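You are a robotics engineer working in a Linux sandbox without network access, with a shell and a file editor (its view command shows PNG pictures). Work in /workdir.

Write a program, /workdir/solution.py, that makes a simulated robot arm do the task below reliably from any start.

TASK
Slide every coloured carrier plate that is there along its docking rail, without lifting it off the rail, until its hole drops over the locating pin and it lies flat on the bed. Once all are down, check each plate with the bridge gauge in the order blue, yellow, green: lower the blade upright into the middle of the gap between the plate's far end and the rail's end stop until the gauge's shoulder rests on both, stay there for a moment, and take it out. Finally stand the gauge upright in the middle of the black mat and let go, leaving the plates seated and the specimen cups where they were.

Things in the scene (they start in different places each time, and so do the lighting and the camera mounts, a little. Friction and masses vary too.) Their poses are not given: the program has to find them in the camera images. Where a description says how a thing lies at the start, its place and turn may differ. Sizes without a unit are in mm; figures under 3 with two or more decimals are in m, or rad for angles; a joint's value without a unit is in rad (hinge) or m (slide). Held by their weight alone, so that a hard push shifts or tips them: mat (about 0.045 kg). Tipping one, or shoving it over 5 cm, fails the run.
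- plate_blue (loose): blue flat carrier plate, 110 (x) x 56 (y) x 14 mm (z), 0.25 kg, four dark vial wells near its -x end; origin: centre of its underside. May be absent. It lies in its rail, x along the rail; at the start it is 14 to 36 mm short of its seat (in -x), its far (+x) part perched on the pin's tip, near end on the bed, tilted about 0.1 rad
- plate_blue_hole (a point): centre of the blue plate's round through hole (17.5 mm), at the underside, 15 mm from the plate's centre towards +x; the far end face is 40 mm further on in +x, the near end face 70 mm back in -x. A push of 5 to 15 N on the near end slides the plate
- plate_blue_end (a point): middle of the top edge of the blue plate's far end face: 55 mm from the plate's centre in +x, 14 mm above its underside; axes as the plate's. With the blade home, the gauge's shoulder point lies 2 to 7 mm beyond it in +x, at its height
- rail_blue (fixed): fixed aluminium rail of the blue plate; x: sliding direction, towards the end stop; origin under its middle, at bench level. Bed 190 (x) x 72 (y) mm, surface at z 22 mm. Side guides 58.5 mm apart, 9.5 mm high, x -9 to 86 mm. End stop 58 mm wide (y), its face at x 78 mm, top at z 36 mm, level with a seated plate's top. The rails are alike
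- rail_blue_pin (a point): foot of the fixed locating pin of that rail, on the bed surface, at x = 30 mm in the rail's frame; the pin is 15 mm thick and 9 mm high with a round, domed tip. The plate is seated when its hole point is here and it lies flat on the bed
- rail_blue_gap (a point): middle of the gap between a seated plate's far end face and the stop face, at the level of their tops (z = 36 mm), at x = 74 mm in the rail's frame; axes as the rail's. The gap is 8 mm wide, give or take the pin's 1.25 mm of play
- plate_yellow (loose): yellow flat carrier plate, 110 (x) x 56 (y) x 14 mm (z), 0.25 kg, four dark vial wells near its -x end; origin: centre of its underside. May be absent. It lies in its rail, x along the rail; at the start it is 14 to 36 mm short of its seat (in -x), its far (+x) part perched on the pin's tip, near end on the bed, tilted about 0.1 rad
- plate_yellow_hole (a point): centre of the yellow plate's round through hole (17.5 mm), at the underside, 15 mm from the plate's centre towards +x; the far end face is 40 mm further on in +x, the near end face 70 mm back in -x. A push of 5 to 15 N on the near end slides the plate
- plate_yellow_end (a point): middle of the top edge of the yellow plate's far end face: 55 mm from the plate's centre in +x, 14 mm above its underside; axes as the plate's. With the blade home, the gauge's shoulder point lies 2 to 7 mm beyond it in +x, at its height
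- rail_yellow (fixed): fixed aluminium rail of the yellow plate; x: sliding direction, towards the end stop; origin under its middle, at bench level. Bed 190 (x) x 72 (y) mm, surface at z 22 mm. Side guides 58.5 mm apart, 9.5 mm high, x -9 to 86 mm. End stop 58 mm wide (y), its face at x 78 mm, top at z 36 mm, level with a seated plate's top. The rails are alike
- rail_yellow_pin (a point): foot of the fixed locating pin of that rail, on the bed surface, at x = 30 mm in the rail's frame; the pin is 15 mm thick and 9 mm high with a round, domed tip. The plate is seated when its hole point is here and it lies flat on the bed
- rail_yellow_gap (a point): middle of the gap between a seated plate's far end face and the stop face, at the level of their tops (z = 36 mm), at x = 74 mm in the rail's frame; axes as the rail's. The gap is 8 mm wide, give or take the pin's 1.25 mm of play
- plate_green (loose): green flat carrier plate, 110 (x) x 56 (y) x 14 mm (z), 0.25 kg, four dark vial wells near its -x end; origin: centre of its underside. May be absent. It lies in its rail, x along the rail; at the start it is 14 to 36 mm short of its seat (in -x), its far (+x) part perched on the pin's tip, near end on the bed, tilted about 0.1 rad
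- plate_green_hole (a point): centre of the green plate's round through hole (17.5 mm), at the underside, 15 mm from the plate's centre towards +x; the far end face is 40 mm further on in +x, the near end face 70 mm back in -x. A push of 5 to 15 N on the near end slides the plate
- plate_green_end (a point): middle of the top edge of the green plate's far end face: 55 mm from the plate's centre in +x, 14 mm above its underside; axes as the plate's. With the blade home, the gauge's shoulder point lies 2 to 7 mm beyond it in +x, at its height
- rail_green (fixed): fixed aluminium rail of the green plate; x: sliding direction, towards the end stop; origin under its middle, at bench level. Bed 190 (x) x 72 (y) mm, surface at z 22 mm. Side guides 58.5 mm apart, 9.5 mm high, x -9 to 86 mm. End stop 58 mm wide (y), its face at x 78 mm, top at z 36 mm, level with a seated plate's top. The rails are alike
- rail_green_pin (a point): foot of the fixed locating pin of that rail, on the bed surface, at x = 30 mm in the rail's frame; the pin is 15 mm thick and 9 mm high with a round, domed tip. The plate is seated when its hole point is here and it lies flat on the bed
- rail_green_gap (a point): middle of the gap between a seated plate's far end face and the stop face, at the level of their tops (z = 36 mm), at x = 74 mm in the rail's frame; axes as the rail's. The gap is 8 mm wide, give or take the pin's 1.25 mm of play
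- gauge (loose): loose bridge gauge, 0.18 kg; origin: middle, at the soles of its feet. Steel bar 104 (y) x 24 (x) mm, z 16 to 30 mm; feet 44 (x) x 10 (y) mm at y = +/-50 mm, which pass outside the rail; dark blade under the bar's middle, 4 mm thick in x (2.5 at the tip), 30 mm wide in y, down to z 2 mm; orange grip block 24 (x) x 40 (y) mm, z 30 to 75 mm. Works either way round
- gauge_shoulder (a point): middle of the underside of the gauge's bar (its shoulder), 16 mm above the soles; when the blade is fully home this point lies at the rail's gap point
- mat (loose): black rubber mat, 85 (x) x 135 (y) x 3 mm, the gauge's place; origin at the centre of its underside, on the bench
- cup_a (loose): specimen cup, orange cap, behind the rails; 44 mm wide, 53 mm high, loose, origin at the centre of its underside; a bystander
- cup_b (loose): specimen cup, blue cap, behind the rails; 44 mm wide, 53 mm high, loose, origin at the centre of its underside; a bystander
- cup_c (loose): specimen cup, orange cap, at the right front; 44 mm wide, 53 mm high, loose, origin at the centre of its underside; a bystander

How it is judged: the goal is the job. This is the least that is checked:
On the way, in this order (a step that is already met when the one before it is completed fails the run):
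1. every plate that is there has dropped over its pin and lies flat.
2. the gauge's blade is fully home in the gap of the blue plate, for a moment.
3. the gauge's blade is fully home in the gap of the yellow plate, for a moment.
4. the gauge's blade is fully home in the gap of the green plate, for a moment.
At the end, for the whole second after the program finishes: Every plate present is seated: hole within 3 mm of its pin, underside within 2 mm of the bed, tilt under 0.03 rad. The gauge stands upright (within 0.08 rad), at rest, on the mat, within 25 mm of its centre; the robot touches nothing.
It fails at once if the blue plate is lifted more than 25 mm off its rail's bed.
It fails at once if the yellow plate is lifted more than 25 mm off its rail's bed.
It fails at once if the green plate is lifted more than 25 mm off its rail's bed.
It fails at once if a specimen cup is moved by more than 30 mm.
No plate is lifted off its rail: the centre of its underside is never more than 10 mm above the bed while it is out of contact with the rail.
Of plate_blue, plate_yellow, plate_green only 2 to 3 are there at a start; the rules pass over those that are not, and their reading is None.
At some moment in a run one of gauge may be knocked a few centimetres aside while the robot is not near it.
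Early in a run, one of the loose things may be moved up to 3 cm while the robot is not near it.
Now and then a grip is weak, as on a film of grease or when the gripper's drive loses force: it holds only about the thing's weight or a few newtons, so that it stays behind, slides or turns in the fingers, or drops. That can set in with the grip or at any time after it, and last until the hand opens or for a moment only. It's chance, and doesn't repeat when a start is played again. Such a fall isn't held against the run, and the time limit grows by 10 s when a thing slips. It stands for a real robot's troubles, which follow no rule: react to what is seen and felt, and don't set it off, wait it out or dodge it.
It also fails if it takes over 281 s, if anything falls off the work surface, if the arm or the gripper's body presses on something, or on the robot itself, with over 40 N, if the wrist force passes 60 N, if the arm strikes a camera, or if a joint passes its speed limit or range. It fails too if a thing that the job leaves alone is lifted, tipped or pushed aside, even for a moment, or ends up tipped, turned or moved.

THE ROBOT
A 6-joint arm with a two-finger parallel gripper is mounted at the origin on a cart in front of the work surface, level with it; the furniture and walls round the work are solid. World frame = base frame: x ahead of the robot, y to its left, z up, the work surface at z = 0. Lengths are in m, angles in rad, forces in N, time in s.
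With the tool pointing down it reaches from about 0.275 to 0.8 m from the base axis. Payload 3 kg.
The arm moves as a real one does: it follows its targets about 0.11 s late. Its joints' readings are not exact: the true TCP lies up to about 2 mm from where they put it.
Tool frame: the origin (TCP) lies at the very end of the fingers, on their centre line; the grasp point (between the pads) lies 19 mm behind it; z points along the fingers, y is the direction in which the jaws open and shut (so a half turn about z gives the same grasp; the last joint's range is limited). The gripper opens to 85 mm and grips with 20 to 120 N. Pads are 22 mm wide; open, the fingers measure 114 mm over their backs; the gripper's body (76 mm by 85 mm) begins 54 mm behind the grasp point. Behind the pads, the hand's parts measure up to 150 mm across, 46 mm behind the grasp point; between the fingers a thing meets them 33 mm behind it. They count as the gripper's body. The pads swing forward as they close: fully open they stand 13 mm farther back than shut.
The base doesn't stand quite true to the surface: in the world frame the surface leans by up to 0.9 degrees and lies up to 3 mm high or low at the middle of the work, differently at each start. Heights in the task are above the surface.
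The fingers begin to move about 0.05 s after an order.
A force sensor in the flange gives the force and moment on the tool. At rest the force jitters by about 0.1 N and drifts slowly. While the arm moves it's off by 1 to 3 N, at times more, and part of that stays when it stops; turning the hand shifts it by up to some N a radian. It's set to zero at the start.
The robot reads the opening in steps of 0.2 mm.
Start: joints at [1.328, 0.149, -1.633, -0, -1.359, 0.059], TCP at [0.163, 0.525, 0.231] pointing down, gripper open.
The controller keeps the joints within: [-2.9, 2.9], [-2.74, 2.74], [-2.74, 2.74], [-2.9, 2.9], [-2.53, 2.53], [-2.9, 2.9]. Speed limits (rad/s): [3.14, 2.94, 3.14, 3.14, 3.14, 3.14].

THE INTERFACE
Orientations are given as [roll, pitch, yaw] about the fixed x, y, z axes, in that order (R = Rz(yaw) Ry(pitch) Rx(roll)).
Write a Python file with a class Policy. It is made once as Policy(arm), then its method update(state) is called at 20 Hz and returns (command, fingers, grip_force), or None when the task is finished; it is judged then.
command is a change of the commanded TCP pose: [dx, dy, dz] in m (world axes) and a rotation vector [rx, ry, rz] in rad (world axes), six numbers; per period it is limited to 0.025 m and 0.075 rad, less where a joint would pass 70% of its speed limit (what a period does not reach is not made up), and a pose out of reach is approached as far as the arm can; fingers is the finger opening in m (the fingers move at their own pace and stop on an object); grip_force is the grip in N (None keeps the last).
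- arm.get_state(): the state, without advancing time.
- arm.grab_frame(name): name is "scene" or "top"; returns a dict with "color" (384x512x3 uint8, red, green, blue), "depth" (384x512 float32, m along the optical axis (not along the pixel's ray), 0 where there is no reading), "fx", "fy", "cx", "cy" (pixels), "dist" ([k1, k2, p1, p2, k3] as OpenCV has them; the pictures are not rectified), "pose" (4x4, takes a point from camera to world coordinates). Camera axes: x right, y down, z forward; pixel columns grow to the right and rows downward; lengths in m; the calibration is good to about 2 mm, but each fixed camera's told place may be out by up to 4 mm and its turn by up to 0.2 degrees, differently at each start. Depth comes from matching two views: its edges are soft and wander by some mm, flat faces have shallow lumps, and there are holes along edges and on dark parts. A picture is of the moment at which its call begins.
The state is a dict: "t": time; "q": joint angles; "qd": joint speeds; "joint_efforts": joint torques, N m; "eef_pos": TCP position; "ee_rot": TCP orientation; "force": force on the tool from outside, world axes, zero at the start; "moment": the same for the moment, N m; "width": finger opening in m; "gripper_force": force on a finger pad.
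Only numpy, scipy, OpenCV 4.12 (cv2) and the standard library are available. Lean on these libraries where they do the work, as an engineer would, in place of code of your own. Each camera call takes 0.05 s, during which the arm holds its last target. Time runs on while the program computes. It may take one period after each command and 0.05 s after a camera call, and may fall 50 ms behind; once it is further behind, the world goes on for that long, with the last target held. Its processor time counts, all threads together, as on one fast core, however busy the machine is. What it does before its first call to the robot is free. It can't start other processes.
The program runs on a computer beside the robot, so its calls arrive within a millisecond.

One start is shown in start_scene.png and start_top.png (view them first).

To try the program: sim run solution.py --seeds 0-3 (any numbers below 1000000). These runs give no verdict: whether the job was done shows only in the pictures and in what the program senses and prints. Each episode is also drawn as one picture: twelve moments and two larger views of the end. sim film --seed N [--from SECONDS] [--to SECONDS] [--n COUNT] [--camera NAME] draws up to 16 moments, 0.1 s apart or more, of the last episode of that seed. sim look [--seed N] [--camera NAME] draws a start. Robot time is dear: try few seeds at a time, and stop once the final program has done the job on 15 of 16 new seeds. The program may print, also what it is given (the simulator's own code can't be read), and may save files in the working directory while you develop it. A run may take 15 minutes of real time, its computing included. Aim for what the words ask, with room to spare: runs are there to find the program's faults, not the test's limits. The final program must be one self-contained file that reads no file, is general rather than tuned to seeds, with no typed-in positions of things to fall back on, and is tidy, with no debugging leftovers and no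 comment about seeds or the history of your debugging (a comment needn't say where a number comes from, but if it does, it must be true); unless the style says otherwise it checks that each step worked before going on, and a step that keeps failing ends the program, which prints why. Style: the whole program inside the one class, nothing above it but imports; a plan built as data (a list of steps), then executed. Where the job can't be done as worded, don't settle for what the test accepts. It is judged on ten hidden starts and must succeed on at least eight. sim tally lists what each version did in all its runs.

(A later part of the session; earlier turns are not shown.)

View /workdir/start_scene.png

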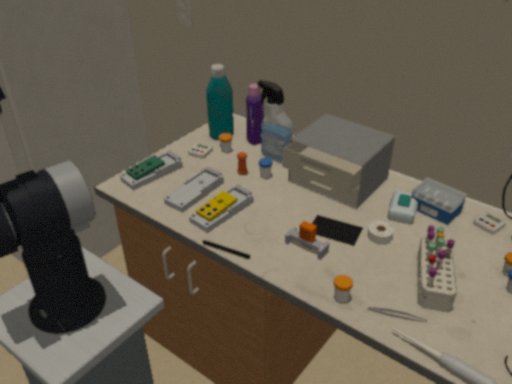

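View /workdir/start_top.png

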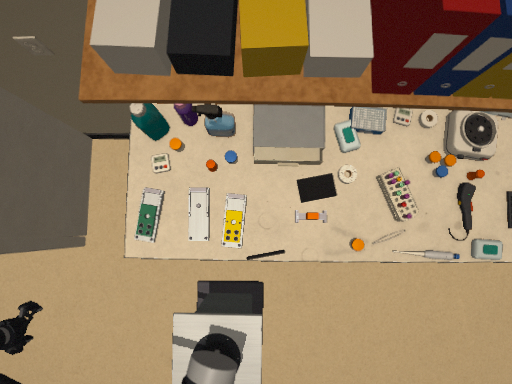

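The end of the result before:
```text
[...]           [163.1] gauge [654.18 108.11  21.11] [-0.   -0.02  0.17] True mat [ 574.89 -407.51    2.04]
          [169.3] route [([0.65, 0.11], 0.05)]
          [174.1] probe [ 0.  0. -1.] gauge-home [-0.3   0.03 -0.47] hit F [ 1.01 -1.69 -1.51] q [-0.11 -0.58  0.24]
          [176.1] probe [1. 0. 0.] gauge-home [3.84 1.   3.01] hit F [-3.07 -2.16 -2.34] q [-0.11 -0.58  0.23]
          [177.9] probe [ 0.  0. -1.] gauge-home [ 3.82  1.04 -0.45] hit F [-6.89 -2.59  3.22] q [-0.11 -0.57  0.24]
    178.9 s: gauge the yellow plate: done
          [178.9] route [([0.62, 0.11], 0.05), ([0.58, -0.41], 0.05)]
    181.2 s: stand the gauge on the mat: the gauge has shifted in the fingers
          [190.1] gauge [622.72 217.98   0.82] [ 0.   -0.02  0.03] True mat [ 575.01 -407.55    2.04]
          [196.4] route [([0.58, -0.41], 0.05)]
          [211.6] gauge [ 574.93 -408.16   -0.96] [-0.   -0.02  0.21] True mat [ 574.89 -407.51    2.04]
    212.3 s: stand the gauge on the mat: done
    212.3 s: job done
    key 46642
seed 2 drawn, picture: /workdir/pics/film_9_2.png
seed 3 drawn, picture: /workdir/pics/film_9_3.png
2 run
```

```bash
cd /workdir; cat > dev/lg.py <<'E'
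import pickle,numpy as np,sys
np.set_printoptions(suppress=True,precision=2,linewidth=220,floatmode='fixed',sign=' ')
L,_=pickle.load(open(f'data/run_{sys.argv[1]}.pkl','rb'))
a,b=map(float,sys.argv[2:4]);k=int(sys.argv[4]) if len(sys.argv)>4 else 1
S=[l for l in L if a<=l[0]['t']<=b][::k];p0=S[0][0]['eef_pos'];q0=S[0][0]['q']
for st,p,w,h in S:
    print('%.2f'%st['t'],'c',(p-p0)*1e3,'m',(st['eef_pos']-p0)*1e3,'F',st['force'].round(1),'M',st['moment'],'dq',((st['q']-q0)*1e3)[[0,1,2,4]],'%.1f %.0f'%(st['width']*1e3,st['gripper_force']))
E
python3 dev/lg.py 46793 79 86 2; echo; python3 dev/lg.py 46793 94.5 96.5 2;echo; python3 dev/lg.py 46642 112.5 119.3 2
```

View /workdir/pics/film_9_2.png

```text
79.00 c [-2.18 -0.33 -2.81] m [ 0.00  0.00  0.00] F [-0.90 -0.60 -1.90] M [-0.02  0.35 -0.01] dq [ 0.00  0.00  0.00  0.00] 39.2 68
79.10 c [-2.88 -0.39 -4.02] m [ 0.42 -0.07  0.17] F [-1.40 -0.80 -1.80] M [-0.02  0.35 -0.02] dq [ 0.00 -0.00 -0.00  1.45] 39.2 68
79.20 c [-2.87 -0.40 -5.22] m [ 0.24 -0.12 -0.45] F [-1.20 -0.60 -1.60] M [-0.01  0.34 -0.01] dq [ 0.00 -0.01 -1.77  4.28] 39.2 68
79.30 c [-2.78 -0.42 -6.42] m [-1.17 -0.06 -2.24] F [-1.10 -1.10 -1.70] M [-0.00  0.34 -0.00] dq [ 0.00  0.21 -5.34  6.57] 39.2 68
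79.40 c [-2.31 -0.43 -7.62] m [-1.84 -0.07 -4.18] F [-1.60 -0.90 -1.60] M [-0.02  0.36 -0.01] dq [ 0.00  2.45 -7.10  9.23] 39.2 68
79.50 c [-1.80 -0.51 -8.81] m [-1.92  0.20 -5.92] F [-0.60 -0.90 -2.00] M [-0.01  0.36 -0.01] dq [ 0.01  5.55 -7.43 11.77] 39.2 68
79.60 c [ -1.41  -0.72 -10.01] m [-1.89  0.36 -7.64] F [-1.70 -0.70 -1.40] M [-0.01  0.35 -0.03] dq [ 0.00  8.92 -7.43 14.24] 39.2 68
79.70 c [ -1.10  -0.91 -11.21] m [-1.85  0.44 -9.27] F [-0.80 -0.80 -2.10] M [-0.01  0.36 -0.01] dq [-0.00 12.16 -7.43 16.65] 39.2 68
79.80 c [ -0.90  -1.11 -12.41] m [ -1.74   0.54 -10.73] F [-1.30 -1.50 -1.30] M [-0.01  0.36 -0.01] dq [ 0.00 15.11 -7.43 19.08] 39.2 68
79.90 c [ -0.81  -1.31 -13.61] m [ -1.59   0.60 -12.04] F [-1.80 -1.40 -2.00] M [-0.00  0.34 -0.02] dq [ 0.00 17.80 -7.43 21.52] 39.2 69
80.00 c [ -0.84  -1.48 -14.82] m [ -1.37   0.65 -13.19] F [-0.90 -1.20 -1.60] M [-0.01  0.35 -0.02] dq [ 0.00 20.23 -7.43 24.00] 39.2 68
80.10 c [ -1.01  -1.57 -16.02] m [ -1.11   0.52 -14.18] F [-1.20 -0.40 -1.90] M [-0.02  0.36 -0.03] dq [-0.30 22.39 -7.43 26.51] 39.2 69
80.20 c [ -1.29  -1.23 -17.22] m [ -0.85  -0.36 -14.98] F [-2.50 -0.50 -1.70] M [-0.02  0.35 -0.02] dq [-1.82 24.24 -7.43 29.08] 39.2 69
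80.30 c [ -1.73  -0.61 -18.41] m [ -0.42  -0.82 -15.54] F [-1.50 -1.00 -1.60] M [-0.03  0.35 -0.03] dq [-2.51 25.71 -7.43 31.77] 39.2 68
80.40 c [ -2.38  -0.01 -19.61] m [  0.06  -0.94 -15.92] F [-0.70 -1.30 -1.50] M [-0.02  0.34 -0.00] dq [-2.51 26.70 -7.71 34.71] 39.2 68
80.50 c [ -2.51   0.50 -20.81] m [ -1.04  -0.93 -17.55] F [-1.30 -1.50 -1.50] M [-0.02  0.37 -0.01] dq [ -2.51  27.20 -10.87  37.64] 39.2 68
80.60 c [ -1.89   0.91 -22.00] m [ -2.18  -0.90 -19.30] F [-1.10 -0.20 -1.80] M [-0.01  0.37 -0.02] dq [ -2.51  28.01 -13.88  40.37] 39.2 68
80.70 c [ -1.23   1.27 -23.19] m [ -2.20  -0.98 -20.65] F [-1.60 -0.70 -2.40] M [-0.01  0.34 -0.02] dq [ -2.50  30.41 -14.41  43.16] 39.2 68
80.80 c [ -0.70   1.51 -24.39] m [ -2.24  -1.04 -22.47] F [-1.20 -0.40 -1.70] M [-0.02  0.36 -0.02] dq [ -2.51  34.02 -14.42  45.72] 39.2 68
80.90 c [ -0.22   1.53 -25.58] m [ -2.29  -0.99 -24.27] F [-1.40 -1.40 -2.10] M [-0.03  0.36 -0.02] dq [ -2.31  37.61 -14.41  48.19] 39.2 68
81.00 c [  0.12   1.39 -26.78] m [ -2.17   0.03 -25.91] F [-1.70 -1.40 -1.60] M [-0.01  0.36 -0.02] dq [ -0.44  40.89 -14.42  50.65] 39.2 69
81.10 c [  0.25   0.76 -27.99] m [ -2.05   0.88 -27.41] F [-1.50 -1.20 -1.50] M [-0.01  0.34 -0.01] dq [  1.14  43.95 -14.42  53.07] 39.2 69
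81.20 c [  0.03   0.78 -27.55] m [ -1.54   0.94 -28.35] F [-1.90 -1.80  6.50] M [ 0.14 -0.00  0.02] dq [  1.47  46.32 -14.29  56.30] 39.2 69
81.30 c [ -1.13   0.89 -25.38] m [ -1.43   0.91 -28.69] F [-1.80 -1.30  4.60] M [ 0.15 -0.00  0.01] dq [  1.48  47.06 -14.32  57.28] 39.2 69
81.40 c [ -1.88   0.97 -23.98] m [ -1.43   0.91 -28.69] F [-1.90 -1.40  4.40] M [ 0.14 -0.02  0.00] dq [  1.48  47.06 -14.32  57.28] 39.2 69
81.50 c [ -1.88   0.97 -23.98] m [ -1.47   0.94 -28.11] F [-1.10 -1.20 -1.70] M [-0.02  0.33 -0.01] dq [  1.48  45.81 -14.42  56.40] 39.2 68
81.60 c [ -1.88   0.97 -23.98] m [ -1.82   1.08 -26.42] F [-1.00 -0.90 -2.90] M [-0.00  0.37 -0.01] dq [  1.48  42.11 -14.41  52.37] 39.2 68
81.70 c [ -1.68   0.94 -23.70] m [ -1.56   1.09 -24.89] F [-0.90 -1.20 -2.00] M [-0.01  0.35 -0.02] dq [  1.47  39.24 -14.41  51.07] 39.2 68
81.80 c [ -1.28   0.89 -23.61] m [ -1.53   1.12 -24.08] F [-1.10 -1.70 -2.30] M [-0.01  0.35 -0.01] dq [  1.48  37.63 -14.41  49.96] 39.2 68
81.90 c [ -0.88   0.82 -23.70] m [ -1.77   1.17 -23.92] F [-1.60 -1.50 -2.20] M [-0.00  0.35 -0.00] dq [  1.48  37.12 -14.41  48.77] 39.2 68
82.00 c [ -0.48   0.74 -23.76] m [ -1.89   1.19 -23.97] F [-1.40 -1.20 -2.40] M [-0.01  0.34 -0.01] dq [  1.47  37.12 -14.42  48.34] 39.2 68
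82.10 c [ -0.07   0.68 -23.79] m [ -1.96   1.20 -24.00] F [-1.20 -1.40 -2.60] M [-0.01  0.35 -0.02] dq [  1.47  37.12 -14.41  48.13] 39.2 68
82.20 c [  0.33   0.66 -24.15] m [ -1.00   1.13 -23.10] F [-2.00 -1.20 -2.20] M [-0.00  0.36 -0.02] dq [  1.48  37.12 -12.66  47.85] 39.2 68
82.30 c [  0.73   0.75 -25.13] m [  0.29   1.02 -21.95] F [-2.50 -0.40 -2.40] M [-0.02  0.51 -0.03] dq [  1.47  37.13 -10.44  47.81] 39.2 68
82.40 c [  1.14   0.88 -25.46] m [  1.00   0.97 -21.34] F [-2.30 -1.40 -1.90] M [ 0.01  0.50 -0.03] dq [ 1.48 37.21 -9.21 47.82] 39.2 68
82.50 c [  1.53   1.01 -25.46] m [  1.08   0.96 -22.34] F [-2.50 -0.90 -2.30] M [-0.00  0.38 -0.02] dq [ 1.48 39.94 -8.08 47.84] 39.2 68
82.60 c [  1.94   0.94 -25.38] m [  1.07   1.43 -23.71] F [-1.50 -1.40 -2.50] M [-0.01  0.35 -0.01] dq [ 2.26 43.30 -6.93 47.85] 39.2 68
82.70 c [  2.34   0.62 -24.86] m [  1.19   1.79 -24.55] F [-1.80 -1.30 -2.30] M [-0.01  0.52 -0.02] dq [ 2.89 45.63 -5.91 47.81] 39.2 68
82.80 c [  2.75   0.35 -24.29] m [  1.66   1.74 -24.62] F [-2.20 -1.20 -2.50] M [ 0.02  0.54 -0.01] dq [ 2.88 46.88 -4.65 47.80] 39.2 68
82.90 c [  3.15   0.20 -24.08] m [  2.50   1.68 -24.03] F [-3.00 -0.50 -2.50] M [-0.02  0.53 -0.04] dq [ 2.89 47.30 -3.06 47.80] 39.2 67
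83.00 c [  3.56   0.13 -24.26] m [  3.31   1.61 -23.47] F [-2.60 -1.10 -2.50] M [ 0.01  0.54 -0.03] dq [ 2.89 47.70 -1.55 47.81] 39.2 67
83.10 c [  3.96   0.12 -24.51] m [  3.82   1.57 -23.40] F [-3.20 -1.00 -1.90] M [-0.02  0.51 -0.03] dq [ 2.89 48.69 -0.31 47.81] 39.2 67
83.20 c [  3.90   0.13 -24.35] m [  4.11   1.55 -23.72] F [-3.40 -0.20 -2.00] M [-0.03  0.51 -0.05] dq [  2.89  50.13   0.71  47.81] 39.2 67
83.30 c [  3.15   0.14 -23.51] m [  4.21   1.54 -23.93] F [-3.10 -0.40 -2.40] M [-0.03  0.52 -0.03] dq [  2.88  50.92   1.18  47.81] 39.2 67
83.40 c [  2.66   0.15 -22.96] m [  4.22   1.54 -23.93] F [-2.90 -0.30 -2.20] M [-0.02  0.51 -0.05] dq [  2.88  50.92   1.18  47.81] 39.2 67
83.50 c [  2.66   0.15 -22.96] m [  4.22   1.54 -23.93] F [-2.80 -0.10 -2.30] M [-0.02  0.52 -0.03] dq [  2.89  50.92   1.19  47.81] 39.2 67
83.60 c [  2.66   0.15 -22.96] m [  4.22   1.54 -23.93] F [-3.10 -0.20 -2.30] M [-0.03  0.51 -0.05] dq [  2.89  50.92   1.19  47.81] 39.2 67
83.70 c [  2.27  -0.27 -23.22] m [  3.95   1.59 -23.84] F [-2.20 -0.00 -2.60] M [-0.01  0.33 -0.03] dq [  2.89  50.54   1.20  46.60] 39.2 67
83.80 c [  1.51  -1.01 -23.73] m [  4.25   1.59 -22.64] F [-2.80 -0.50 -2.40] M [-0.01  0.44 -0.04] dq [  2.88  48.39   1.20  46.01] 39.2 67
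83.90 c [  1.17  -1.32 -24.23] m [  4.47   0.80 -21.50] F [-1.10 -1.20 -1.80] M [-0.01  0.31 -0.02] dq [  1.59  46.17   0.86  46.05] 39.2 67
84.00 c [  1.22  -0.87 -24.73] m [  2.97  -0.39 -22.18] F [-0.50 -1.60 -1.70] M [-0.02  0.36  0.00] dq [-0.62 44.79 -1.95 46.03] 39.2 67
84.10 c [  1.93  -0.18 -25.22] m [  1.66  -0.73 -23.27] F [-1.10 -0.60 -1.70] M [-0.02  0.37 -0.01] dq [-1.39 44.72 -4.11 46.03] 39.2 67
84.20 c [  2.76   0.39 -25.71] m [  1.44  -0.71 -23.47] F [-1.30 -1.00 -1.80] M [-0.01  0.35 -0.01] dq [-1.38 44.72 -4.48 46.03] 39.2 67
84.30 c [  3.44   0.85 -26.20] m [  1.45  -0.71 -23.47] F [-1.60 -1.20 -1.80] M [-0.01  0.34 -0.01] dq [-1.38 44.72 -4.48 46.03] 39.2 67
84.40 c [  3.78   1.26 -26.69] m [  2.05  -0.81 -23.28] F [-1.70 -0.60 -1.60] M [-0.00  0.31 -0.02] dq [-1.38 44.84 -4.46 48.14] 39.2 67
84.50 c [  3.84   1.66 -27.19] m [  2.14  -0.89 -24.70] F [-1.10 -0.80 -2.00] M [-0.01  0.34 -0.01] dq [-1.38 47.73 -4.48 50.69] 39.2 67
84.60 c [  4.09   1.70 -27.68] m [  1.79  -0.90 -26.63] F [-1.10 -1.10 -2.20] M [-0.01  0.35 -0.01] dq [-1.38 51.32 -4.48 52.20] 39.2 67
84.70 c [  4.09   1.70 -27.68] m [  2.34  -0.41 -27.42] F [-2.30 -2.40  4.20] M [-0.11  0.05 -0.07] dq [-0.32 53.48 -4.17 54.89] 39.2 69
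84.80 c [  4.09   1.70 -27.68] m [  3.11   0.59 -27.46] F [-1.50 -1.60  2.50] M [-0.10  0.07 -0.07] dq [ 1.48 54.92 -2.69 55.20] 39.2 69
84.90 c [  4.09   1.70 -27.68] m [  3.51   1.11 -27.45] F [-1.50 -2.00  2.30] M [-0.07  0.07 -0.06] dq [ 2.88 55.68 -1.88 55.19] 39.2 69
85.00 c [  4.09   1.70 -27.68] m [  3.73   1.59 -27.44] F [-1.20 -1.70  2.00] M [-0.07  0.11 -0.05] dq [ 3.72 56.03 -1.47 55.19] 39.2 69
85.10 c [  4.09   1.70 -27.68] m [  3.84   1.83 -27.43] F [-1.40 -1.90  2.00] M [-0.11  0.22 -0.07] dq [ 4.14 56.21 -1.25 55.16] 39.2 69
85.20 c [  4.09   1.70 -27.68] m [  3.87   1.90 -27.42] F [-2.20 -2.40  1.90] M [-0.13  0.34 -0.08] dq [ 4.26 56.27 -1.16 55.13] 39.2 69
85.30 c [  4.09   1.70 -27.68] m [  3.89   1.91 -27.42] F [-2.40 -2.10  1.50] M [-0.14  0.42 -0.08] dq [ 4.29 56.31 -1.11 55.11] 39.2 69
85.40 c [  4.09   1.70 -27.68] m [  3.93   1.93 -27.41] F [-2.70 -2.10  1.10] M [-0.13  0.45 -0.08] dq [ 4.32 56.37 -1.02 55.10] 39.2 68
85.50 c [  4.09   1.70 -27.68] m [  3.96   1.94 -27.40] F [-2.80 -2.10  0.60] M [-0.13  0.46 -0.07] dq [ 4.35 56.43 -0.94 55.10] 39.2 68
85.60 c [  4.09   1.70 -27.68] m [  4.00   1.96 -27.40] F [-3.10 -2.10  0.30] M [-0.12  0.47 -0.08] dq [ 4.37 56.48 -0.87 55.09] 39.2 68
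85.70 c [  4.09   1.70 -27.68] m [  4.02   1.97 -27.39] F [-2.50 -1.80  0.50] M [-0.09  0.48 -0.08] dq [ 4.39 56.51 -0.81 55.09] 39.2 68
85.80 c [  4.09   1.70 -27.68] m [  4.04   1.97 -27.38] F [-2.80 -1.80 -0.20] M [-0.10  0.47 -0.06] dq [ 4.41 56.54 -0.77 55.09] 39.2 68
85.90 c [  4.12   1.54 -27.94] m [  4.06   1.98 -27.38] F [-2.70 -1.70  0.10] M [-0.10  0.47 -0.05] dq [ 4.42 56.57 -0.72 55.09] 39.2 68
86.00 c [  4.10   1.42 -27.94] m [  4.14   1.97 -27.39] F [-2.80 -1.80  1.10] M [-0.04  0.44 -0.04] dq [ 4.42 56.79 -0.51 55.09] 39.2 68

94.54 c [ 0.72 -0.20 -4.02] m [ 0.00  0.00  0.00] F [-1.20 -0.50  0.60] M [-0.02  0.24 -0.01] dq [ 0.00  0.00  0.00  0.00] 69.9 0
94.64 c [ 2.15  0.44 -5.81] m [ 0.08 -0.17 -2.66] F [-1.40 -0.70 -0.10] M [ 0.00  0.24 -0.01] dq [-0.12  5.44  0.00  4.30] 69.9 0
94.74 c [ 3.93  1.04 -7.44] m [ 0.38 -0.28 -5.27] F [-2.00 -1.00  0.40] M [-0.02  0.26 -0.03] dq [-0.12 11.47  0.87  8.08] 69.9 0
94.84 c [ 5.04  1.68 -9.35] m [ 2.39 -0.52 -6.58] F [-2.00 -0.90  0.10] M [-0.01  0.23 -0.01] dq [-0.12 18.13  5.00 11.59] 69.9 0
94.94 c [ 4.72  2.28 -9.90] m [ 4.18 -0.75 -8.01] F [-1.10 -1.50  0.40] M [-0.01  0.22 -0.01] dq [-0.12 24.55  8.63 15.23] 69.9 0
95.04 c [  4.29   2.28 -10.07] m [ 4.56 -0.84 -9.36] F [-1.20 -0.90 -0.00] M [-0.01  0.24 -0.02] dq [-0.11 27.93  9.24 17.88] 69.9 0
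95.14 c [  4.29   2.28 -10.07] m [ 4.92  0.13 -9.32] F [-1.40 -1.00 -0.10] M [ 0.00  0.24 -0.01] dq [  1.61  28.05   9.24  18.81] 69.9 0
95.24 c [  4.29   2.28 -10.07] m [ 5.13  1.24 -9.28] F [-2.00 -0.80  0.10] M [-0.01  0.23 -0.03] dq [  3.54  28.05   9.24  19.13] 69.9 0
95.34 c [  4.29   2.28 -10.07] m [ 5.22  2.06 -9.28] F [-1.60 -0.80 -0.30] M [-0.00  0.24 -0.02] dq [  4.93  28.05   9.24  19.16] 69.9 0
95.44 c [  4.29   2.28 -10.07] m [ 5.27  2.55 -9.28] F [-1.10 -0.20 -0.30] M [-0.01  0.25 -0.03] dq [  5.77  28.05   9.24  19.17] 56.9 0
95.54 c [  4.29   2.28 -10.07] m [ 5.33  2.72 -9.25] F [-0.60 -1.40  0.50] M [-0.12  0.18 -0.04] dq [  6.14  28.04   9.26  19.21] 41.9 0
95.64 c [  4.29   2.28 -10.07] m [ 5.65  2.57 -9.07] F [-2.10 -1.10  2.70] M [ 0.08  0.13 -0.02] dq [  6.42  28.02   9.28  20.17] 39.2 71
95.74 c [  4.29   2.28 -10.07] m [ 5.66  2.58 -9.06] F [-2.10 -1.10  2.70] M [ 0.07  0.14 -0.02] dq [  6.43  28.01   9.28  20.17] 39.2 71
95.84 c [  4.29   2.28 -10.07] m [ 5.58  2.59 -9.15] F [-1.60 -0.70 -1.70] M [ 0.05  0.28 -0.01] dq [  6.43  28.07   9.20  20.12] 39.6 29
95.94 c [  4.29   2.28 -10.07] m [ 5.61  2.58 -9.12] F [-1.40 -0.80 -0.60] M [ 0.01  0.24 -0.02] dq [  6.43  28.05   9.24  20.14] 40.0 5
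96.04 c [ 4.30  2.28 -9.95] m [ 5.61  2.57 -9.11] F [-1.60 -0.50 -0.60] M [ 0.06  0.24 -0.01] dq [  6.43  28.06   9.24  20.14] 40.0 4
96.14 c [ 4.30  2.28 -9.95] m [ 5.36  2.35 -9.31] F [-0.60 -0.90 -0.10] M [ 0.09  0.20 -0.01] dq [  6.44  28.05   8.78  20.15] 40.0 4
96.24 c [ 4.17  2.24 -9.13] m [ 4.70  2.39 -9.88] F [-0.40 -1.60  0.20] M [-0.00  0.19 -0.03] dq [  6.42  28.05   7.68  20.16] 40.0 4
96.34 c [ 4.05  2.18 -9.13] m [  4.53   2.40 -10.04] F [-0.40 -1.70  0.30] M [-0.01  0.20 -0.02] dq [  6.42  28.04   7.38  20.16] 40.0 4
96.44 c [ 4.02  2.15 -9.13] m [  4.44   2.41 -10.00] F [-1.00 -1.50 -0.40] M [ 0.01  0.25 -0.02] dq [  6.43  27.75   7.13  20.14] 40.0 4

112.51 c [ 0.72  0.48 -2.68] m [ 0.00  0.00  0.00] F [ 0.20 -1.40 -2.30] M [-0.05  0.38 -0.02] dq [ 0.00  0.00  0.00  0.00] 39.4 70
112.66 c [ 0.96  0.61 -3.88] m [ 0.09  0.12 -0.45] F [-0.10 -1.10 -1.60] M [-0.04  0.36 -0.01] dq [ 0.16  0.85  0.01  0.88] 39.4 70
112.76 c [ 1.24  0.69 -5.08] m [-0.06  0.15 -2.57] F [-0.00 -1.80 -2.20] M [-0.04  0.38 -0.01] dq [ 0.28  4.41  0.00  2.79] 39.4 70
112.86 c [ 1.55  0.75 -6.27] m [-0.15  0.17 -4.76] F [-1.00 -1.30 -2.20] M [-0.05  0.38 -0.01] dq [ 0.34  8.12  0.00  4.96] 39.4 70
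112.96 c [ 1.82  0.79 -7.47] m [-0.12  0.18 -6.52] F [-0.60 -1.40 -2.60] M [-0.05  0.38 -0.01] dq [  0.35  11.19   0.00   7.16] 39.4 70
113.06 c [ 2.00  0.82 -8.66] m [-0.00  0.21 -8.00] F [-0.80 -1.80 -1.90] M [-0.06  0.38 -0.02] dq [  0.34  13.82   0.00   9.35] 39.4 70
113.16 c [ 2.06  0.81 -9.86] m [ 0.17  0.26 -9.28] F [-0.30 -1.40 -2.50] M [-0.04  0.37 -0.01] dq [ 0.34 16.17 -0.00 11.56] 39.4 70
113.26 c [  2.00   0.77 -11.06] m [  0.42   0.33 -10.37] F [ 0.40 -1.00 -2.00] M [-0.03  0.36 -0.01] dq [  0.34  18.24   0.00  13.84] 39.4 70
113.36 c [  1.79   0.69 -12.27] m [  0.74   0.41 -11.25] F [-0.30 -1.10 -2.40] M [-0.05  0.37 -0.00] dq [  0.34  20.01   0.00  16.20] 39.4 70
113.46 c [  1.40   0.57 -13.47] m [  1.16   0.53 -11.90] F [ 0.50 -0.80 -2.20] M [-0.04  0.37 -0.02] dq [  0.34  21.45   0.00  18.65] 39.4 70
113.56 c [  0.94   0.43 -14.68] m [  1.27   0.56 -12.70] F [ 0.20 -0.70 -1.90] M [-0.04  0.34 -0.02] dq [ 0.34 22.47 -0.84 21.34] 39.4 70
113.66 c [  1.04   0.43 -15.88] m [  0.28   0.32 -14.43] F [ 0.70 -1.00 -2.30] M [-0.04  0.37 -0.02] dq [ 0.34 23.22 -3.68 23.83] 39.4 70
113.76 c [  1.51   0.51 -17.07] m [ -0.18   0.22 -15.86] F [ 1.00 -1.40 -2.40] M [-0.04  0.37 -0.01] dq [ 0.34 24.50 -5.31 26.27] 39.4 70
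113.86 c [  1.88   0.57 -18.27] m [ -0.06   0.26 -17.21] F [ 1.40 -1.10 -2.20] M [-0.04  0.35 -0.02] dq [ 0.34 26.92 -5.37 28.51] 39.4 70
113.96 c [  2.20   0.62 -19.46] m [ -0.09   0.26 -18.89] F [ 0.70 -1.50 -1.60] M [-0.05  0.35 -0.01] dq [ 0.34 29.82 -5.37 30.52] 39.4 70
114.06 c [  2.34   0.65 -20.66] m [ -0.05   0.28 -20.43] F [ 1.10 -1.90 -1.80] M [-0.05  0.36 -0.02] dq [ 0.35 32.52 -5.37 32.62] 39.4 70
114.16 c [  2.36   0.65 -21.86] m [  0.08   0.32 -21.74] F [-0.50 -0.90 -2.40] M [-0.04  0.38 -0.01] dq [ 0.35 34.90 -5.37 34.78] 39.4 70
114.26 c [  2.38   0.63 -23.06] m [  0.34   0.38 -22.73] F [-0.70 -1.00 -1.80] M [-0.04  0.37 -0.02] dq [ 0.34 36.83 -5.37 37.07] 39.4 70
114.36 c [  2.29   0.56 -24.26] m [  0.63   0.46 -23.63] F [-0.50 -0.80 -1.80] M [-0.04  0.37 -0.02] dq [ 0.35 38.62 -5.37 39.39] 39.4 70
114.46 c [  2.06   0.46 -25.46] m [  0.94   0.55 -24.48] F [-0.70 -1.60 -2.30] M [-0.05  0.37 -0.02] dq [ 0.35 40.35 -5.37 41.75] 39.4 70
114.56 c [  1.67   0.32 -26.67] m [  1.34   0.66 -25.15] F [-0.10 -0.70 -2.70] M [-0.04  0.39 -0.01] dq [ 0.35 41.83 -5.37 44.21] 39.4 70
114.66 c [  1.09   0.14 -27.88] m [  1.84   0.80 -25.58] F [ 0.50 -0.90 -2.60] M [-0.04  0.35 -0.01] dq [ 0.34 42.95 -5.37 46.80] 39.4 70
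114.76 c [  0.77   0.02 -29.08] m [  1.22   0.65 -26.91] F [-0.20 -1.20 -1.60] M [-0.05  0.35 -0.02] dq [ 0.35 43.62 -7.68 49.60] 39.4 70
114.86 c [  0.90   0.03 -28.54] m [  0.20   0.41 -28.55] F [-0.60 -1.20  4.40] M [-0.03  0.25 -0.02] dq [  0.35  44.23 -10.61  52.22] 39.4 71
114.96 c [  0.63   0.16 -27.14] m [  0.72   0.49 -28.52] F [-0.30 -1.50  4.60] M [-0.04  0.21 -0.02] dq [  0.34  44.50 -10.78  54.45] 39.4 71
115.06 c [  0.22   0.37 -24.97] m [  0.72   0.49 -28.52] F [-0.20 -1.40  4.50] M [-0.03  0.22 -0.02] dq [  0.34  44.50 -10.79  54.45] 39.4 71
115.16 c [  0.14   0.41 -24.55] m [  0.70   0.48 -28.52] F [ 0.40 -1.20  4.90] M [ 0.04  0.08 -0.02] dq [  0.35  44.49 -10.77  54.36] 39.4 71
115.26 c [  0.14   0.41 -24.55] m [  0.22   0.30 -28.54] F [ 1.50 -0.40  3.20] M [ 0.07 -0.04  0.01] dq [  0.35  44.15 -10.78  52.36] 39.4 71
115.36 c [  0.14   0.41 -24.55] m [ -0.70  -0.02 -28.57] F [ 1.60 -1.10  1.00] M [ 0.10 -0.03 -0.02] dq [  0.35  43.30 -11.21  49.27] 39.4 70
115.46 c [  0.14   0.41 -24.55] m [ -1.28  -0.22 -28.16] F [ 4.50 -1.70 -2.90] M [-0.03 -0.32 -0.05] dq [  0.32  41.54 -12.41  48.21] 39.4 70
115.56 c [  0.14   0.41 -24.55] m [ -1.29  -0.25 -27.12] F [ 4.20 -1.10 -2.50] M [-0.01 -0.23 -0.01] dq [  0.33  39.64 -12.54  46.96] 39.4 70
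115.66 c [  0.14   0.41 -24.55] m [ -1.28  -0.27 -26.32] F [ 3.20 -1.50 -3.20] M [-0.02 -0.12 -0.01] dq [  0.34  38.25 -12.55  45.94] 39.4 70
115.76 c [  0.14   0.41 -24.55] m [ -1.27  -0.29 -25.89] F [ 2.70 -2.00 -3.30] M [-0.02 -0.05 -0.03] dq [  0.34  37.50 -12.56  45.42] 39.4 70
115.86 c [  0.50   0.76 -23.89] m [ -1.26  -0.29 -25.69] F [ 2.70 -1.80 -2.80] M [-0.01 -0.03 -0.03] dq [  0.34  37.15 -12.56  45.16] 39.4 70
115.96 c [  0.87   1.07 -23.43] m [ -1.34  -0.33 -25.57] F [ 4.30 -1.60 -2.60] M [ 0.02 -0.30 -0.02] dq [  0.34  36.90 -12.54  44.67] 39.4 70
116.06 c [  1.24   1.35 -23.08] m [ -1.44  -0.37 -25.56] F [ 5.70 -1.30 -2.40] M [ 0.10 -0.64 -0.01] dq [  0.34  36.81 -12.50  44.14] 39.4 70
116.16 c [  1.62   1.59 -23.03] m [ -1.52  -0.40 -25.56] F [ 6.50 -0.90 -1.40] M [ 0.19 -0.93  0.01] dq [  0.34  36.79 -12.47  43.79] 39.4 70
116.26 c [  2.00   1.81 -23.02] m [ -1.55  -0.42 -25.58] F [ 7.00 -0.60 -1.20] M [ 0.16 -1.07  0.02] dq [  0.34  36.79 -12.46  43.63] 39.4 70
116.36 c [  2.38   1.99 -23.02] m [ -1.57  -0.42 -25.58] F [ 7.10 -0.40 -1.60] M [ 0.16 -1.09  0.02] dq [  0.34  36.80 -12.43  43.51] 39.4 70
116.46 c [  2.77   2.15 -23.01] m [ -1.48  -0.45 -25.27] F [ 5.20 -1.60 -2.90] M [ 0.04 -0.70 -0.03] dq [  0.33  36.82 -11.50  42.00] 39.4 70
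116.56 c [  3.16   2.19 -23.05] m [ -1.32  -0.45 -24.91] F [ 3.30 -1.40 -2.60] M [-0.01 -0.29 -0.00] dq [  0.33  36.83 -10.51  40.58] 39.4 70
116.66 c [ -0.91   1.83 -23.28] m [ -0.70  -0.36 -23.95] F [-0.40 -1.50 -2.40] M [-0.05  0.39 -0.02] dq [ 0.34 36.84 -8.15 38.07] 39.4 71
116.76 c [ -1.34   1.23 -23.39] m [ -0.06  -0.21 -23.30] F [ 0.90 -1.00 -2.40] M [-0.03  0.35 -0.01] dq [ 0.34 36.82 -6.94 37.94] 39.4 71
116.86 c [ -2.00   0.31 -23.56] m [ -0.45  -0.31 -23.59] F [ 0.00 -1.20 -3.00] M [-0.05  0.35 -0.02] dq [ 0.33 36.64 -7.70 37.94] 39.4 71
116.96 c [ -2.13   0.14 -23.59] m [ -1.47  -0.50 -23.95] F [ 5.60 -1.10 -2.80] M [-0.05 -0.62 -0.04] dq [  0.31  34.36 -11.82  40.75] 39.4 71
117.06 c [ -2.13   0.14 -23.59] m [ -1.72  -0.46 -23.59] F [ 7.50 -0.60 -2.80] M [ 0.01 -1.08 -0.02] dq [  0.32  32.03 -14.71  43.88] 39.4 70
117.16 c [ -2.13   0.14 -23.59] m [ -1.71  -0.45 -23.33] F [ 6.80 -0.70 -2.70] M [ 0.03 -0.96 -0.03] dq [  0.32  31.41 -15.02  44.06] 39.4 70
117.26 c [ -2.37   0.48 -24.09] m [ -1.71  -0.45 -23.33] F [ 7.10 -0.80 -2.80] M [ 0.03 -0.95 -0.02] dq [  0.33  31.40 -15.03  44.06] 39.4 70
117.36 c [ -2.56   0.75 -24.59] m [ -1.70  -0.45 -23.32] F [ 7.00 -0.70 -2.60] M [ 0.04 -0.95 -0.02] dq [  0.32  31.40 -15.03  44.07] 39.4 70
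117.46 c [ -2.72   0.96 -25.10] m [ -1.68  -0.42 -23.43] F [ 6.10 -1.50 -0.50] M [-0.02 -0.95 -0.05] dq [  0.32  31.38 -15.45  44.99] 39.4 70
117.56 c [ -2.83   1.11 -25.60] m [ -1.73  -0.38 -23.73] F [ 7.10 -1.10 -0.40] M [ 0.00 -1.06 -0.04] dq [  0.32  31.38 -16.40  46.72] 39.4 70
117.66 c [ -2.91   1.21 -26.10] m [ -1.73  -0.36 -23.88] F [ 6.90 -1.20 -0.40] M [-0.05 -1.05 -0.04] dq [  0.31  31.38 -16.88  47.68] 39.4 70
117.76 c [ -2.95   1.15 -26.60] m [ -1.79   0.06 -24.02] F [ 7.60 -2.00 -1.40] M [-0.19 -1.13 -0.06] dq [  0.90  31.39 -17.37  48.67] 39.4 70
117.86 c [ -2.96   0.82 -27.10] m [ -1.81   0.43 -24.13] F [ 7.00 -2.20 -1.30] M [-0.15 -1.05 -0.06] dq [  1.40  31.38 -17.79  49.67] 39.4 70
117.96 c [ -2.97   0.51 -27.60] m [ -1.79   0.48 -24.23] F [ 6.70 -1.50 -0.80] M [-0.03 -0.95 -0.03] dq [  1.43  31.38 -18.17  50.52] 39.4 70
118.06 c [ -2.99   0.23 -28.10] m [ -1.78   0.52 -24.36] F [ 6.00 -1.50 -0.90] M [-0.03 -0.89 -0.04] dq [  1.44  31.38 -18.60  51.42] 39.4 70
118.16 c [ -3.00  -0.01 -28.60] m [ -1.78   0.55 -24.49] F [ 5.80 -1.90 -1.40] M [-0.02 -0.83 -0.04] dq [  1.44  31.38 -19.04  52.33] 39.4 70
118.26 c [ -3.01  -0.23 -29.10] m [ -1.77   0.58 -24.61] F [ 5.20 -1.80 -1.40] M [-0.03 -0.77 -0.04] dq [  1.44  31.38 -19.46  53.21] 39.4 70
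118.36 c [ -3.02  -0.42 -29.60] m [ -1.76   0.61 -24.73] F [ 5.20 -1.70 -0.90] M [-0.03 -0.72 -0.03] dq [  1.44  31.38 -19.88  54.08] 39.4 70
118.46 c [ -3.03  -0.59 -30.10] m [ -1.77   0.64 -24.91] F [ 5.40 -1.50 -0.60] M [-0.03 -0.76 -0.02] dq [  1.44  31.38 -20.47  55.22] 39.4 70
118.56 c [ -3.01  -0.75 -30.60] m [ -1.80   0.68 -25.17] F [ 5.60 -1.70 -0.50] M [-0.02 -0.81 -0.04] dq [  1.44  31.38 -21.33  56.87] 39.4 70
118.66 c [ -3.00  -0.90 -31.10] m [ -1.79   0.71 -25.27] F [ 5.40 -1.70 -0.60] M [-0.04 -0.73 -0.03] dq [  1.44  31.39 -21.65  57.56] 39.4 70
118.76 c [ -2.98  -1.03 -31.60] m [ -1.81   0.74 -25.64] F [ 5.70 -1.40  0.30] M [ 0.03 -0.86 -0.03] dq [  1.45  31.81 -22.04  58.61] 39.4 70
118.86 c [ -2.93  -1.17 -32.10] m [ -1.84   0.79 -26.96] F [ 7.00 -0.90 -0.70] M [ 0.05 -1.10 -0.02] dq [  1.44  33.93 -22.41  60.88] 39.4 71
118.96 c [ -2.88  -1.30 -32.60] m [ -1.82   0.83 -27.63] F [ 7.50 -0.90 -0.40] M [ 0.03 -1.11 -0.03] dq [  1.44  35.11 -22.43  61.92] 39.4 71
119.06 c [ -2.87  -1.35 -32.60] m [ -1.79   0.86 -28.07] F [ 7.10 -1.00 -0.70] M [ 0.02 -1.03 -0.03] dq [  1.44  35.91 -22.43  62.67] 39.4 71
119.16 c [ -2.87  -1.35 -32.60] m [ -1.76   0.89 -28.30] F [ 6.80 -0.80  0.30] M [ 0.00 -1.04 -0.04] dq [  1.45  36.35 -22.42  63.10] 39.4 70
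119.26 c [ -2.87  -1.35 -32.60] m [ -1.75   0.88 -28.31] F [ 6.50 -1.20  0.60] M [ 0.00 -1.00 -0.04] dq [  1.44  36.36 -22.42  63.13] 39.4 71
```

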